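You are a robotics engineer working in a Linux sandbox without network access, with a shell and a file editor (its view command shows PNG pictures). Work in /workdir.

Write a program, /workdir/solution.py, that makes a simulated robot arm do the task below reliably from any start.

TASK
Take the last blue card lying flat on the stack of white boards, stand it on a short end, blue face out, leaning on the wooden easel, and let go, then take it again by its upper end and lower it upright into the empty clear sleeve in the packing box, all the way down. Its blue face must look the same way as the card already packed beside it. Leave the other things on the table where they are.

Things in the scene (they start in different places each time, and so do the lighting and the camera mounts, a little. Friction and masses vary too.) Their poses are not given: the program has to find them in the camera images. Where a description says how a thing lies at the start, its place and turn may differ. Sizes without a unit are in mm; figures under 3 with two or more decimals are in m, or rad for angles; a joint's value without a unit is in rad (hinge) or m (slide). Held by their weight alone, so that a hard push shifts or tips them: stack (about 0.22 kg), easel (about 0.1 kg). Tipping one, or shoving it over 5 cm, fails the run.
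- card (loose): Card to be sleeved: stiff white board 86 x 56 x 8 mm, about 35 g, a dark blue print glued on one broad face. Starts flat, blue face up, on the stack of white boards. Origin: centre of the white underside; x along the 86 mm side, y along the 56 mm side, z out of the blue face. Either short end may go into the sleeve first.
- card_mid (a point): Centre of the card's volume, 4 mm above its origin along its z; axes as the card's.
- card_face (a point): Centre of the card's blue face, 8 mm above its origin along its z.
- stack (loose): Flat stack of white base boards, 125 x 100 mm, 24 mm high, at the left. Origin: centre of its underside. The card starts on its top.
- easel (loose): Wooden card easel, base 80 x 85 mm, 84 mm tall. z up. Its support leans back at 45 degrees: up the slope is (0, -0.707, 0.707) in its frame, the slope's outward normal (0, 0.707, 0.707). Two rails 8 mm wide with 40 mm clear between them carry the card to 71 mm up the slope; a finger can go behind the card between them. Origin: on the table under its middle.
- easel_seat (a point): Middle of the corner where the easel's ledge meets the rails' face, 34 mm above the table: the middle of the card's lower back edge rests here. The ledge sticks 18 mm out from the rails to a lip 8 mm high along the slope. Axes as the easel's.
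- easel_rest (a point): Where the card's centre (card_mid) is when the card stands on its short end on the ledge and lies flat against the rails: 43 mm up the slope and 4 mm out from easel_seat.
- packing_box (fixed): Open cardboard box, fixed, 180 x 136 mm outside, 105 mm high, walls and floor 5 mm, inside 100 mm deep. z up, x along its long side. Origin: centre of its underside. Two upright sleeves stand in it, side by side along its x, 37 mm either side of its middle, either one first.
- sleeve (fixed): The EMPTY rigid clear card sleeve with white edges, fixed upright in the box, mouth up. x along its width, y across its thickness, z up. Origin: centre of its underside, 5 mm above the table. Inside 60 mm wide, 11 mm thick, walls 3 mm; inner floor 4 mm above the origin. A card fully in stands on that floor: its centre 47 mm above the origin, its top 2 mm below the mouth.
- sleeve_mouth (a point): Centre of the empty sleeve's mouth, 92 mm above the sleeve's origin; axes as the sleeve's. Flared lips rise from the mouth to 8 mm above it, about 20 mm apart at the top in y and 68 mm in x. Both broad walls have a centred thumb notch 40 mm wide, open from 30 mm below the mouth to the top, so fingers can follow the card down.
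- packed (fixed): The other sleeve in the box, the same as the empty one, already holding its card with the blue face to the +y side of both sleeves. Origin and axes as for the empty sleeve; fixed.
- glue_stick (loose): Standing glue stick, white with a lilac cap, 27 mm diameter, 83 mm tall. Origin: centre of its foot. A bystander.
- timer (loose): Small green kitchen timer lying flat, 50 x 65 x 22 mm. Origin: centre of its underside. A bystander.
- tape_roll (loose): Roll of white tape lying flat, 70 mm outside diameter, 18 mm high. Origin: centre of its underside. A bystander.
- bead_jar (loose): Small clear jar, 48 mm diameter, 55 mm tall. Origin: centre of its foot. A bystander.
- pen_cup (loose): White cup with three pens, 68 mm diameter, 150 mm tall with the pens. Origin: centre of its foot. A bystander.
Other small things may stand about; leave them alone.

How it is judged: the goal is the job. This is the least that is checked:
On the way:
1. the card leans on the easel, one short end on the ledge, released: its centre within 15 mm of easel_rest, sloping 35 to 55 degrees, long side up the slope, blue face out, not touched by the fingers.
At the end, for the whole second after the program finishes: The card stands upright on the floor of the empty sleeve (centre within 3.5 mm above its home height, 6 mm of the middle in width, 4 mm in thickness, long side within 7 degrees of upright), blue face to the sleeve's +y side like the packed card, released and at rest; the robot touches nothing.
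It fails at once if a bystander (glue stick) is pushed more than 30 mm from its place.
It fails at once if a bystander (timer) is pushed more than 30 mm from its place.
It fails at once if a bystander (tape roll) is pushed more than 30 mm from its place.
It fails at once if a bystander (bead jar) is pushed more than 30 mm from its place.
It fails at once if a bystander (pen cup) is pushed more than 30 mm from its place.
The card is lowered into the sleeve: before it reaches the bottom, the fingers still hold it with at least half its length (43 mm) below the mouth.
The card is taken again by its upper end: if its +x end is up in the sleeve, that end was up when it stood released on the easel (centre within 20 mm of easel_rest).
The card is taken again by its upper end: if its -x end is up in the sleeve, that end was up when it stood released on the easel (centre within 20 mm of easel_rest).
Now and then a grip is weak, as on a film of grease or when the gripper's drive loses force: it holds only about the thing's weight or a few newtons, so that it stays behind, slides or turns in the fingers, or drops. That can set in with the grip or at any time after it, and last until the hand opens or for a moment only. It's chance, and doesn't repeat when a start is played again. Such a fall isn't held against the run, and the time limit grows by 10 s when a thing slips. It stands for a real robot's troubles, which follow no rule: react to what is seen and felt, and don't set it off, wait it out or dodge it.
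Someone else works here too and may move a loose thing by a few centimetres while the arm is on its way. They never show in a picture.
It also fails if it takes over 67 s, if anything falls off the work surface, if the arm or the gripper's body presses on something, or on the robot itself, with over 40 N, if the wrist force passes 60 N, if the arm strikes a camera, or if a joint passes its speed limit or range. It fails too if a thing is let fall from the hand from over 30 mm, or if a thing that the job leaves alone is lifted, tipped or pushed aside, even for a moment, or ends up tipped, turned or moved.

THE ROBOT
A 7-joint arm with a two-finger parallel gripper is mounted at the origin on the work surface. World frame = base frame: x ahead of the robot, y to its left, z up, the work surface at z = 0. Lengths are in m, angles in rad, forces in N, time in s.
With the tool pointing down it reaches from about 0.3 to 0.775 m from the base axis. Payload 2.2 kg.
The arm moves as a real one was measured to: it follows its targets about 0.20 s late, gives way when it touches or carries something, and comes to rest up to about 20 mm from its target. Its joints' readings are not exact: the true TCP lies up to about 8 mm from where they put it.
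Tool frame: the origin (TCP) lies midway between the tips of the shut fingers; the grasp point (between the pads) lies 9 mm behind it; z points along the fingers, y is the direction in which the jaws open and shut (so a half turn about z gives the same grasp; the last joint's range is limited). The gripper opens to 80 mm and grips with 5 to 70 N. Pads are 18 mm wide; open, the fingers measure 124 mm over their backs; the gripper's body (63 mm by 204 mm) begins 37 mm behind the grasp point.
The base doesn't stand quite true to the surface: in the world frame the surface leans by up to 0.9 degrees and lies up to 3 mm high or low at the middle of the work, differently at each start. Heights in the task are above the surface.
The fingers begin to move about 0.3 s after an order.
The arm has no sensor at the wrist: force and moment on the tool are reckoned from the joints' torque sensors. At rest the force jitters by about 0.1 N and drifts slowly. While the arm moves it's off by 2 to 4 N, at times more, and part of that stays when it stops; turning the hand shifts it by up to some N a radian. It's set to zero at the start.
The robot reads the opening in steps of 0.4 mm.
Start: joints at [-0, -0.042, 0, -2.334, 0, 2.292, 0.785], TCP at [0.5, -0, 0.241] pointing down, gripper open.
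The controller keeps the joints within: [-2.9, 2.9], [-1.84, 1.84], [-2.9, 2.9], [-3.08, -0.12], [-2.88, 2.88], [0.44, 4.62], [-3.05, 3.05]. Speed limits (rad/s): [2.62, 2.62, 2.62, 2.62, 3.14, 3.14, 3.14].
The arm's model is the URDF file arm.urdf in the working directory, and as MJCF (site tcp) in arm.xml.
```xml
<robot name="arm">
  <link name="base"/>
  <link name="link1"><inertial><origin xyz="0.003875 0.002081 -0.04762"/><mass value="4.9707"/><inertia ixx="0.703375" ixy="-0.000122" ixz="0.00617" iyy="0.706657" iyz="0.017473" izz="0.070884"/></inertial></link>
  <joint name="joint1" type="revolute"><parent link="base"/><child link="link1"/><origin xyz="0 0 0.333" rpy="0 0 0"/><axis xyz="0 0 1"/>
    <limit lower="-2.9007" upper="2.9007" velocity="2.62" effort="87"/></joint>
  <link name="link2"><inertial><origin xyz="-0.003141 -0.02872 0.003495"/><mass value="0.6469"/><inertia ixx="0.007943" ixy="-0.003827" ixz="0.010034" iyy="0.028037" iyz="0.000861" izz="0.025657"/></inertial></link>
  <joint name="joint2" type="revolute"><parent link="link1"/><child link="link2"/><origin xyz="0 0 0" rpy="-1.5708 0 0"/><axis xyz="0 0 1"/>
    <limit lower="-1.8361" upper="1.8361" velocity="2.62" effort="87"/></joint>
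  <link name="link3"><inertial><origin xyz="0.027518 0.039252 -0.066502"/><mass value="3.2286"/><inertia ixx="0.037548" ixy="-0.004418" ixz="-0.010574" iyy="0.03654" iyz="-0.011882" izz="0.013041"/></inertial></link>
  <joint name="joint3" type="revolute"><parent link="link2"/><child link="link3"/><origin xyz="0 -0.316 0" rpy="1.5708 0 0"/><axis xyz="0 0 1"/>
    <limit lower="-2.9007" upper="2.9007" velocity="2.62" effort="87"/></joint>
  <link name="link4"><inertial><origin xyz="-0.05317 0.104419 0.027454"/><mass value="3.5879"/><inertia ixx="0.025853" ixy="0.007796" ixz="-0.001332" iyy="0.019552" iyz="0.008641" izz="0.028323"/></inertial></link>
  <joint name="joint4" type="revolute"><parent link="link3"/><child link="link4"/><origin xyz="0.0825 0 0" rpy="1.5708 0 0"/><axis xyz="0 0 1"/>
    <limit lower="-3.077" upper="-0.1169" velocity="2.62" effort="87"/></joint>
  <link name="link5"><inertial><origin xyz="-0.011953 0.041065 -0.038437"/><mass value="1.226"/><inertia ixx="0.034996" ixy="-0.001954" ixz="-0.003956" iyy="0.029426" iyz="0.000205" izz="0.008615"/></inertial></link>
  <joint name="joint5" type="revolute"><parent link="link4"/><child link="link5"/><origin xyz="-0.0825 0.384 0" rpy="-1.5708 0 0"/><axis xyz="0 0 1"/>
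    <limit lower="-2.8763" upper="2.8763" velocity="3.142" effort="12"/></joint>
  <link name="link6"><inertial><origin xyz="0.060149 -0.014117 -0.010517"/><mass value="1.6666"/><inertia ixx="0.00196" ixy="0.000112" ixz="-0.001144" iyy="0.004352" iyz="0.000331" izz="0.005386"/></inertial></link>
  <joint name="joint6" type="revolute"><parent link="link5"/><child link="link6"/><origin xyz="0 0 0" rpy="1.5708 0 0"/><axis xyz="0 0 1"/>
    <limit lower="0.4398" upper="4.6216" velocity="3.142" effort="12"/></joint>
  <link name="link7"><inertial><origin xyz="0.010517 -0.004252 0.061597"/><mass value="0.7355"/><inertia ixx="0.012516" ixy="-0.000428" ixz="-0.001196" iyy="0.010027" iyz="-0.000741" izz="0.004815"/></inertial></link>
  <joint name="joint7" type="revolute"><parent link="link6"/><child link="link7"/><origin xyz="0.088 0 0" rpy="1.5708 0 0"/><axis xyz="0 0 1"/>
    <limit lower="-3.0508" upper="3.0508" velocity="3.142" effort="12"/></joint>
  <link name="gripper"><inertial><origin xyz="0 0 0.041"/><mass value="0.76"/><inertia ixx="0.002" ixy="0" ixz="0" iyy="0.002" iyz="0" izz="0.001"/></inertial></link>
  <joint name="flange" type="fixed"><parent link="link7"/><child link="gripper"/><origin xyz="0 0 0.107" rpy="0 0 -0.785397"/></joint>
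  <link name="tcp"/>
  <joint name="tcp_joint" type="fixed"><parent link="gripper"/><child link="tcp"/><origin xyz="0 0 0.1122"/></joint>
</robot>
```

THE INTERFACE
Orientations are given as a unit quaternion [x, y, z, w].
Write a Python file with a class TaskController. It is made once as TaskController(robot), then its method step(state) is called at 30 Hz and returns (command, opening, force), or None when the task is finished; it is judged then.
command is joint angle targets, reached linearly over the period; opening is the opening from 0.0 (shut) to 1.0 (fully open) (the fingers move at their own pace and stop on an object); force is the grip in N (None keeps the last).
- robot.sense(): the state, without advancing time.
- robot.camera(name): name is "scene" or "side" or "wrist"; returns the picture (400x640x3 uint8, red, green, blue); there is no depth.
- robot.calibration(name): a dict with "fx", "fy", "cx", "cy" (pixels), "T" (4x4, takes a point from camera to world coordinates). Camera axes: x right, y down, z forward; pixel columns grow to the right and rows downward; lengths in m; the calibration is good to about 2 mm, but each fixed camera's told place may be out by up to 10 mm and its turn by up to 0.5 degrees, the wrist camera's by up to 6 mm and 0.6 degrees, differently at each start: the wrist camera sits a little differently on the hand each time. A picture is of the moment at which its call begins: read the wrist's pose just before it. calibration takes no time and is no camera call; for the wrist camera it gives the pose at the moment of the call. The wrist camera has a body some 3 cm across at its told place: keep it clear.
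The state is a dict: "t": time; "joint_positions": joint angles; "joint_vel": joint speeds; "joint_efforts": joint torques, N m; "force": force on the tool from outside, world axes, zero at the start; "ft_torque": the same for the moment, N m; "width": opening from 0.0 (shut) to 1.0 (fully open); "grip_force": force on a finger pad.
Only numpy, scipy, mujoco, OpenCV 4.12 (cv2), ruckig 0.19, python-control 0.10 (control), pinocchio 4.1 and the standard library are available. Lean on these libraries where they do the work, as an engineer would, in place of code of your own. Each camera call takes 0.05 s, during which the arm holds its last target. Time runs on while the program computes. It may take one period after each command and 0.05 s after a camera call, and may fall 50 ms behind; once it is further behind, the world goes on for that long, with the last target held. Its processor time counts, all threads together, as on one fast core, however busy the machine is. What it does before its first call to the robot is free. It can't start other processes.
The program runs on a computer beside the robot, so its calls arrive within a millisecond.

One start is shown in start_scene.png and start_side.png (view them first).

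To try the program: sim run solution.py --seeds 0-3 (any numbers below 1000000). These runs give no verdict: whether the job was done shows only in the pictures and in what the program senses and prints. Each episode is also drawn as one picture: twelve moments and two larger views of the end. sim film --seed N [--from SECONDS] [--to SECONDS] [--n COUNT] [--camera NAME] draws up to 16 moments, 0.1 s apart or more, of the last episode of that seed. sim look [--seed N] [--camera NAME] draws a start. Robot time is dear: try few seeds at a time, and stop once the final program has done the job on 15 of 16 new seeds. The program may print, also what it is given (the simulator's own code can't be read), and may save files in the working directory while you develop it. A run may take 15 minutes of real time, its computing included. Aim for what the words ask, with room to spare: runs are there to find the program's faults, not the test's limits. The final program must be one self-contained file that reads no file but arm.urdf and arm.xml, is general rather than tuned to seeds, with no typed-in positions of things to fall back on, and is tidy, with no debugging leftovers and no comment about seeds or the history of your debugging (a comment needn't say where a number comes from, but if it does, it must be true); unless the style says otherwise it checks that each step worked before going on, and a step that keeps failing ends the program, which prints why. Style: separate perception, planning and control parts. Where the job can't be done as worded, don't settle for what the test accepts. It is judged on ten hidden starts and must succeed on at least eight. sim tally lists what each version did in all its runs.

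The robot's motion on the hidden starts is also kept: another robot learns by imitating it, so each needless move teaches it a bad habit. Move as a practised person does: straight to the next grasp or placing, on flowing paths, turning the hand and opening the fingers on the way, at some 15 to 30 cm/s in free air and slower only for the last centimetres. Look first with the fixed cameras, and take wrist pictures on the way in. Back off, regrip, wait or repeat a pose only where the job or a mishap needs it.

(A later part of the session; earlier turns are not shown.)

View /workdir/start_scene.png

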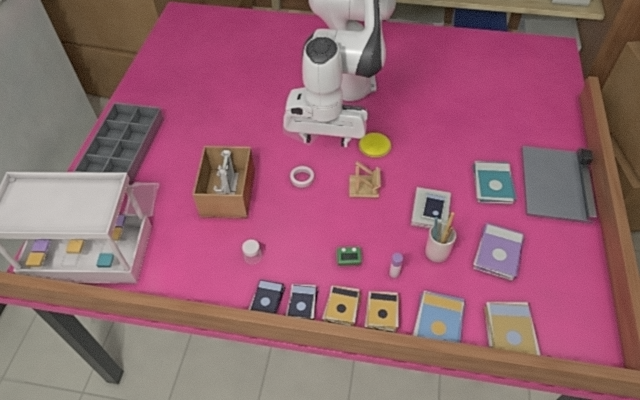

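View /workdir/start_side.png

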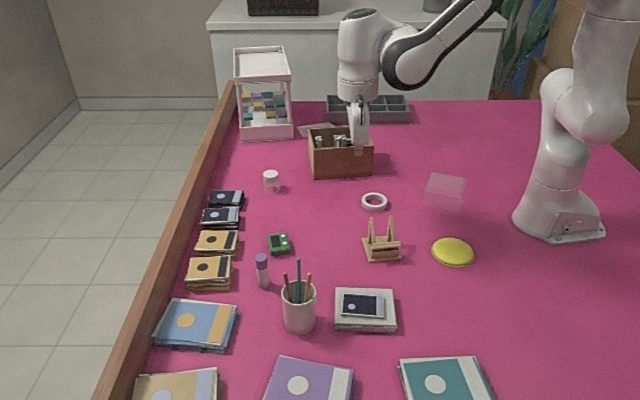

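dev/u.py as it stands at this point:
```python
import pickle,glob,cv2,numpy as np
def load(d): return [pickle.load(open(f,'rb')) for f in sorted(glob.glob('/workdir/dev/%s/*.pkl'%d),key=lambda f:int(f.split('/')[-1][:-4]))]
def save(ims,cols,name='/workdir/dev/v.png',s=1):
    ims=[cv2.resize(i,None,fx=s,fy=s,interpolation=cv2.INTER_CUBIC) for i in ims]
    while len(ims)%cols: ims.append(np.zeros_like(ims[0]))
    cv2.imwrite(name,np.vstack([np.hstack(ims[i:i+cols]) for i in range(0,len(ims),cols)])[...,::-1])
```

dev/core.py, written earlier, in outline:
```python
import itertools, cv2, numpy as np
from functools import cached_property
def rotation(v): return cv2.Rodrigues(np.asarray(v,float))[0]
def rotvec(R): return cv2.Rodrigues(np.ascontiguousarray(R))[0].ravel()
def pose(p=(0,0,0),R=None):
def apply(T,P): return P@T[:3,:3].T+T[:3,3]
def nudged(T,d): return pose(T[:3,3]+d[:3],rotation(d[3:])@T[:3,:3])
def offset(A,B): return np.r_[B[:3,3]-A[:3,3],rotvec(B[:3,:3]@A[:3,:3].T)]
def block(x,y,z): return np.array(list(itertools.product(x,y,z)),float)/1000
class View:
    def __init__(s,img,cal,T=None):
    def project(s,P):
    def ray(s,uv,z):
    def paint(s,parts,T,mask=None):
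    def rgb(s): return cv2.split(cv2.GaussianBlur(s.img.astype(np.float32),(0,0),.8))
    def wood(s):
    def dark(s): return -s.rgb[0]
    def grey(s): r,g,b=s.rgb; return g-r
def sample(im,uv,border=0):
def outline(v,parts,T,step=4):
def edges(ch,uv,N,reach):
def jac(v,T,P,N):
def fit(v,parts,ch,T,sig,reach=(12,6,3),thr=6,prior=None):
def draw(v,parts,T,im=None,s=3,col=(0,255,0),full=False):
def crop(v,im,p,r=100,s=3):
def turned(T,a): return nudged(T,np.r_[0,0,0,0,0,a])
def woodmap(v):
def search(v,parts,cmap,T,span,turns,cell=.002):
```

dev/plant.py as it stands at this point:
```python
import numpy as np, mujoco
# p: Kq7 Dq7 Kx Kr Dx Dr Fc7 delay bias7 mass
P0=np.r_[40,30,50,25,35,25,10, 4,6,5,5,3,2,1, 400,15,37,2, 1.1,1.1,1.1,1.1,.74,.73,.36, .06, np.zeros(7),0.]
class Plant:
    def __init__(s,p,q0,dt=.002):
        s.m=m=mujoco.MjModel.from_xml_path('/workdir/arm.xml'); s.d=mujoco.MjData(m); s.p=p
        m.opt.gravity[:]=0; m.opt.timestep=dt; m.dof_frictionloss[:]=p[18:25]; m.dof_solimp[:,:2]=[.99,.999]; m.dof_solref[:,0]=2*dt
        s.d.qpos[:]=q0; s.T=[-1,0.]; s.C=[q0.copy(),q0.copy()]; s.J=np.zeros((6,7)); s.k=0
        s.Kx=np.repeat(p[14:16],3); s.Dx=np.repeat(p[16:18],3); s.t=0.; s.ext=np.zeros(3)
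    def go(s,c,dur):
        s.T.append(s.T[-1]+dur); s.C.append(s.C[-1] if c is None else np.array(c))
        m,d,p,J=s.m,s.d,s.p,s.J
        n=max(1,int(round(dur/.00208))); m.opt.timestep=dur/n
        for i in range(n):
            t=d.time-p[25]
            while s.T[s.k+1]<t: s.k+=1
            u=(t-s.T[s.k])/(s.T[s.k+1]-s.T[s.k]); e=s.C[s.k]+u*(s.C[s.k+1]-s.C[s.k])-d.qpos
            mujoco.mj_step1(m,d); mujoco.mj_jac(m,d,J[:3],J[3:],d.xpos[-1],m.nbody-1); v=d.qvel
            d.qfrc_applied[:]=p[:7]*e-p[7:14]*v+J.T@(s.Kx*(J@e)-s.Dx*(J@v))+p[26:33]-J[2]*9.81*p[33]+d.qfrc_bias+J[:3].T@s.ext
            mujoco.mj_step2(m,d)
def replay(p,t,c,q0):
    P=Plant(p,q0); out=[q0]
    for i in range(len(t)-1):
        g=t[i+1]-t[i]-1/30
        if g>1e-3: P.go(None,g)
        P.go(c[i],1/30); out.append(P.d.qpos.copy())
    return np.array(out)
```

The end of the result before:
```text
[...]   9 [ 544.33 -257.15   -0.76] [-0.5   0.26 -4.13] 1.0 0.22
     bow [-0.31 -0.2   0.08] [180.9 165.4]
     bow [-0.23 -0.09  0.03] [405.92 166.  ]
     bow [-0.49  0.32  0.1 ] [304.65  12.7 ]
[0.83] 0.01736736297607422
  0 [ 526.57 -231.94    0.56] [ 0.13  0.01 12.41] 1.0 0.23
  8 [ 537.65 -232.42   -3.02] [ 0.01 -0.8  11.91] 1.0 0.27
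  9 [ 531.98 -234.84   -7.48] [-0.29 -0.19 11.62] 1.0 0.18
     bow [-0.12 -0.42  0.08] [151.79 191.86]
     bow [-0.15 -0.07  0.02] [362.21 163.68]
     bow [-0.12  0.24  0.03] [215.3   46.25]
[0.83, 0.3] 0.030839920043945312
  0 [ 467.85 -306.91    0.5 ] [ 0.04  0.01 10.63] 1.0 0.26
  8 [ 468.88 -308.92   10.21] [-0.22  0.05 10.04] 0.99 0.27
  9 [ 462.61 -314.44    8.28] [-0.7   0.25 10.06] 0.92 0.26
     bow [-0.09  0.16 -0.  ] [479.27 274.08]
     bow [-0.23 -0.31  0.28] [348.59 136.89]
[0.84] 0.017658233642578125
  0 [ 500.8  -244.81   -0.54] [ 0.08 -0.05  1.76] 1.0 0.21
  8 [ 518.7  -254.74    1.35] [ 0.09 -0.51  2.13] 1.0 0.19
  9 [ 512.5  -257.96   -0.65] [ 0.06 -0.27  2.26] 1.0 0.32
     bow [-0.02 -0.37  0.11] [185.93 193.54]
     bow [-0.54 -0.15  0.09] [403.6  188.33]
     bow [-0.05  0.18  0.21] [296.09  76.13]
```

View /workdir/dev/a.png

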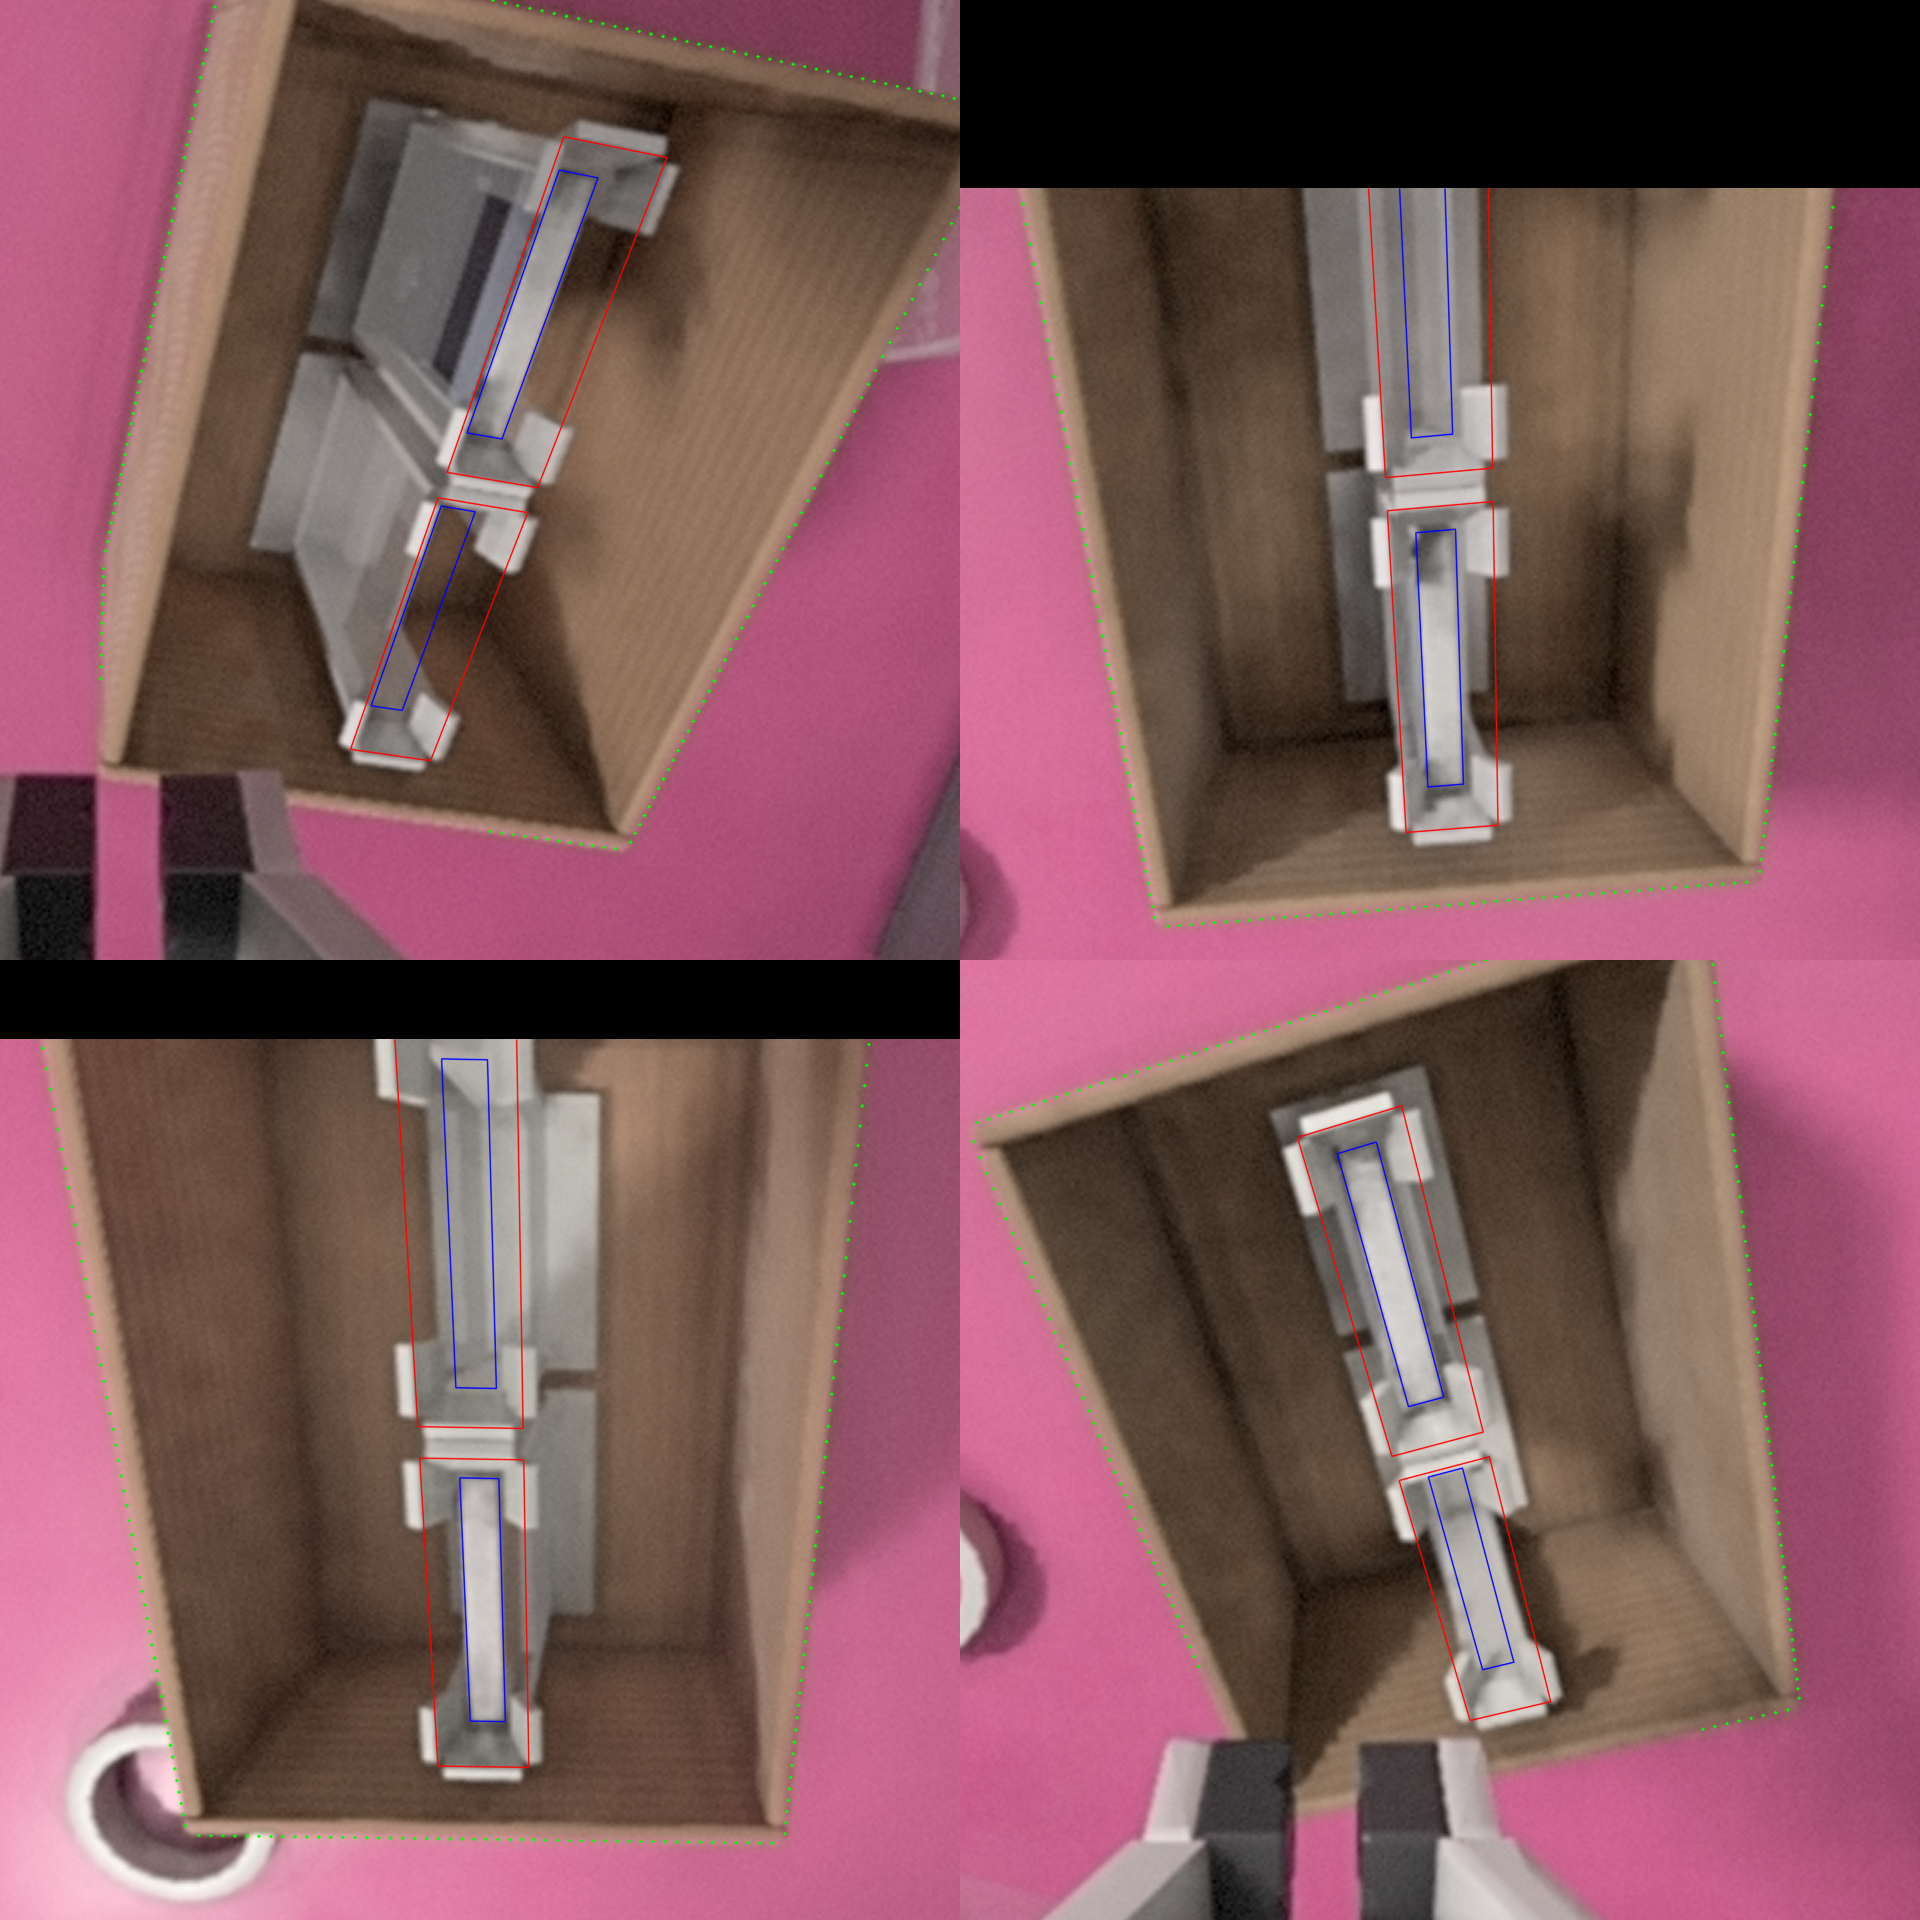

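```bash
cd /workdir/dev; cat >> core.py <<'E'
import mujoco
_m=mujoco.MjModel.from_xml_path('/workdir/arm.xml'); _d=mujoco.MjData(_m)
def fk(q):
    _d.qpos[:]=q; mujoco.mj_kinematics(_m,_d); return pose(_d.site_xpos[0],_d.site_xmat[0].reshape(3,3))
def fingers(p,w):
    hx,L,y0,y1,y2,ya,yb,hx2,yi,z0=p
    out=[]
    for s in (-1,1):
        def rect(hx,a,b,z): return block((-hx,hx),(s*(w/2+a),s*(w/2+b)),(z,))
        out+=[np.r_[rect(hx,y0,y1,z0),rect(hx,y0,y2,-L)],np.r_[rect(hx,yi,y2,-L),rect(hx2,ya,yb,-40)]]
    return out
FP=np.array([8.75,18,0.3,12,15,14,26,10,8,0])
E
cat > f1.py <<'E'
from u import *; from core import *; import time
np.set_printoptions(precision=2,suppress=True,linewidth=150)
D=load('d1'); obs=[]
for k in (2,3,8): p=D[0][0][k]; print((inv(fk(p[1]['joint_positions']))@p[2]['T']*1000)[:3])
M=inv(fk(D[0][0][2][1]['joint_positions']))@D[0][0][2][2]['T']
SIG=[.004]*3+[.006]*3
for i,d in enumerate(D):
    for k in (2,7,8,9):
        p=d[0][k]; v=View(p[3],p[2],np.eye(4)); v.ch=v.rgb[1]-1.3*v.rgb[0]; v.w=p[1]['width']*80; v.hidden[380:]=1
        obs.append([v,inv(M),i])
p=FP.astype(float); PW=np.array([.3,.3,3,.1,.1,.1,.1,.3,.1,100])
for it in range(10):
    H=np.diag(PW); g=(FP-p)*PW
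    for o in obs:
        v=o[0]; E=fingers(p,v.w); dE=[np.array(fingers(p+e,v.w))-np.array(E) for e in np.eye(len(p))]
        T,q,r=fit(v,E,v.ch,o[1],SIG,(24,12,6,3) if it<3 else (4,3),prior=inv(M)); o[1]=T
        if it==9: print(o[2],round(v.w),offset(M,inv(T))*[1000,1000,1000,57,57,57],round(q,2),round(r,2))
        P,N,uv,I=outline(v,E,T); R=8 if it<4 else 3; d,st=edges(v.ch,uv,N,R); J=jac(v,T,P,N); k,a,b=I[:,:3].astype(int).T; u=I[:,3:]
        Jp=np.array([((e[k,a]*(1-u)+e[k,b]*u)@T[:3,:3].T*J[:,:3]).sum(1) for e in dE]).T
        w=.3*(st>6)/(1+d*d*9/R/R)**2; A=J.T@(w[:,None]*J)+np.diag(1/np.array(SIG)**2); B=J.T@(w[:,None]*Jp)
        H+=Jp.T@(w[:,None]*Jp)-B.T@np.linalg.solve(A,B); g+=Jp.T@(w*d)
    p+=np.linalg.solve(H,g); print(p)
save([draw(v,fingers(p,v.w),T)[800:,150:1800] for v,T,i in obs[:4]+obs[12:13]],1,'a.png')
E
python f1.py
```

View /workdir/dev/a.png

```text
[[  -0.3  -924.22 -381.86   83.66]
 [1000.     -0.43    0.25    1.76]
 [  -0.4  -381.86  924.22  -91.39]]
[[  -0.31 -924.22 -381.86   83.66]
 [1000.     -0.44    0.24    1.77]
 [  -0.39 -381.86  924.22  -91.39]]
[[  -0.32 -924.21 -381.89   83.66]
 [1000.     -0.45    0.24    1.77]
 [  -0.4  -381.89  924.21  -91.37]]
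[ 8.84 17.21  0.12 12.4  14.88 20.4  25.39 12.6   7.52 -0.02]
[ 8.79 17.58 -0.17 12.06 13.88 21.22 24.6  12.73  7.   -0.5 ]
[ 8.89 18.17 -0.07 12.21 13.72 20.63 25.   12.18  7.07 -0.69]
[ 8.98 18.49 -0.1  12.1  13.36 20.07 24.94 11.81  6.99 -0.75]
[ 9.12 17.96 -0.1  12.14 13.14 20.45 24.71 12.2   7.09 -0.17]
[ 9.15 17.77 -0.06 12.34 13.26 20.54 24.98 12.25  7.21 -0.12]
[ 9.17 17.68 -0.05 12.42 13.24 20.48 25.15 12.18  7.24 -0.13]
[ 9.17 17.64 -0.05 12.45 13.23 20.36 25.35 12.04  7.25 -0.13]
[ 9.16 17.51 -0.05 12.52 13.28 20.32 25.79 11.81  7.25 -0.11]
0 80 [ 1.41 -1.9   2.53 -0.27  0.02  0.19] 0.74 0.35
0 80 [ 1.43 -1.88  2.52 -0.27  0.02  0.2 ] 0.74 0.36
0 32 [ 0.76 -2.01  2.81 -0.25  0.    0.12] 0.77 0.46
0 8 [ 0.06 -2.06  3.22 -0.2  -0.01  0.04] 0.7 0.32
1 80 [ 2.82 -0.04  0.42  0.23  0.03 -0.17] 0.74 0.32
1 80 [ 2.88 -0.03  0.38  0.24  0.02 -0.18] 0.74 0.31
1 32 [ 2.06  0.    0.91  0.18 -0.01 -0.09] 0.76 0.36
1 8 [ 1.01 -0.04  1.67  0.13 -0.01 -0.06] 0.79 0.29
2 80 [ 0.63  4.3   1.57 -0.23  0.02  0.18] 0.72 0.34
2 80 [ 0.67  4.29  1.54 -0.21  0.02  0.16] 0.73 0.34
2 32 [ 0.08  4.05  1.83 -0.26 -0.01  0.09] 0.77 0.37
2 8 [-0.91  4.02  2.62 -0.25 -0.01  0.08] 0.75 0.45
3 80 [-2.4  -0.03  2.93 -0.17  0.03  0.16] 0.78 0.54
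3 80 [-2.    0.11  2.63 -0.13  0.05  0.09] 0.6 0.51
3 32 [-3.23 -0.11  3.4  -0.16  0.07  0.09] 0.77 0.57
3 8 [-4.02 -0.15  4.02 -0.14  0.08  0.03] 0.77 0.39
4 80 [-1.94  0.21 -4.22 -0.25 -0.03  0.22] 0.72 0.33
4 80 [-1.91  0.18 -4.21 -0.24 -0.05  0.2 ] 0.75 0.32
4 32 [-2.56  0.11 -3.94 -0.16  0.03  0.1 ] 0.77 0.38
4 8 [-3.36  0.1  -3.29 -0.19  0.03  0.07] 0.74 0.33
5 80 [-4.87 -0.81 -2.53  0.12 -0.11 -0.1 ] 0.74 0.3
5 80 [-4.93 -0.83 -2.59  0.13 -0.08 -0.12] 0.72 0.28
5 32 [-5.59 -0.85 -2.16  0.06 -0.01 -0.05] 0.77 0.37
5 8 [-6.35 -0.87 -1.69  0.06  0.02 -0.06] 0.71 0.32
6 80 [-1.98 -1.57  4.78 -0.15  0.04  0.12] 0.72 0.39
6 80 [-2.02 -1.58  4.87 -0.13  0.05  0.09] 0.73 0.4
6 32 [-2.37 -1.59  4.76 -0.13  0.    0.05] 0.7 0.36
6 8 [ 2.13  2.15  3.94  0.04  0.01 -0.01] 0.38 0.43
7 80 [-2.13  1.88  1.99 -0.2   0.08  0.17] 0.79 0.58
7 80 [-2.19  1.9   1.98 -0.17  0.1   0.12] 0.76 0.59
7 32 [-3.37  1.88  3.13 -0.05  0.03  0.06] 0.73 0.59
7 8 [-2.67  2.42  2.34  0.07  0.08  0.04] 0.64 0.42
[ 9.15 17.48 -0.07 12.52 13.26 20.07 26.24 11.43  7.22 -0.12]
```

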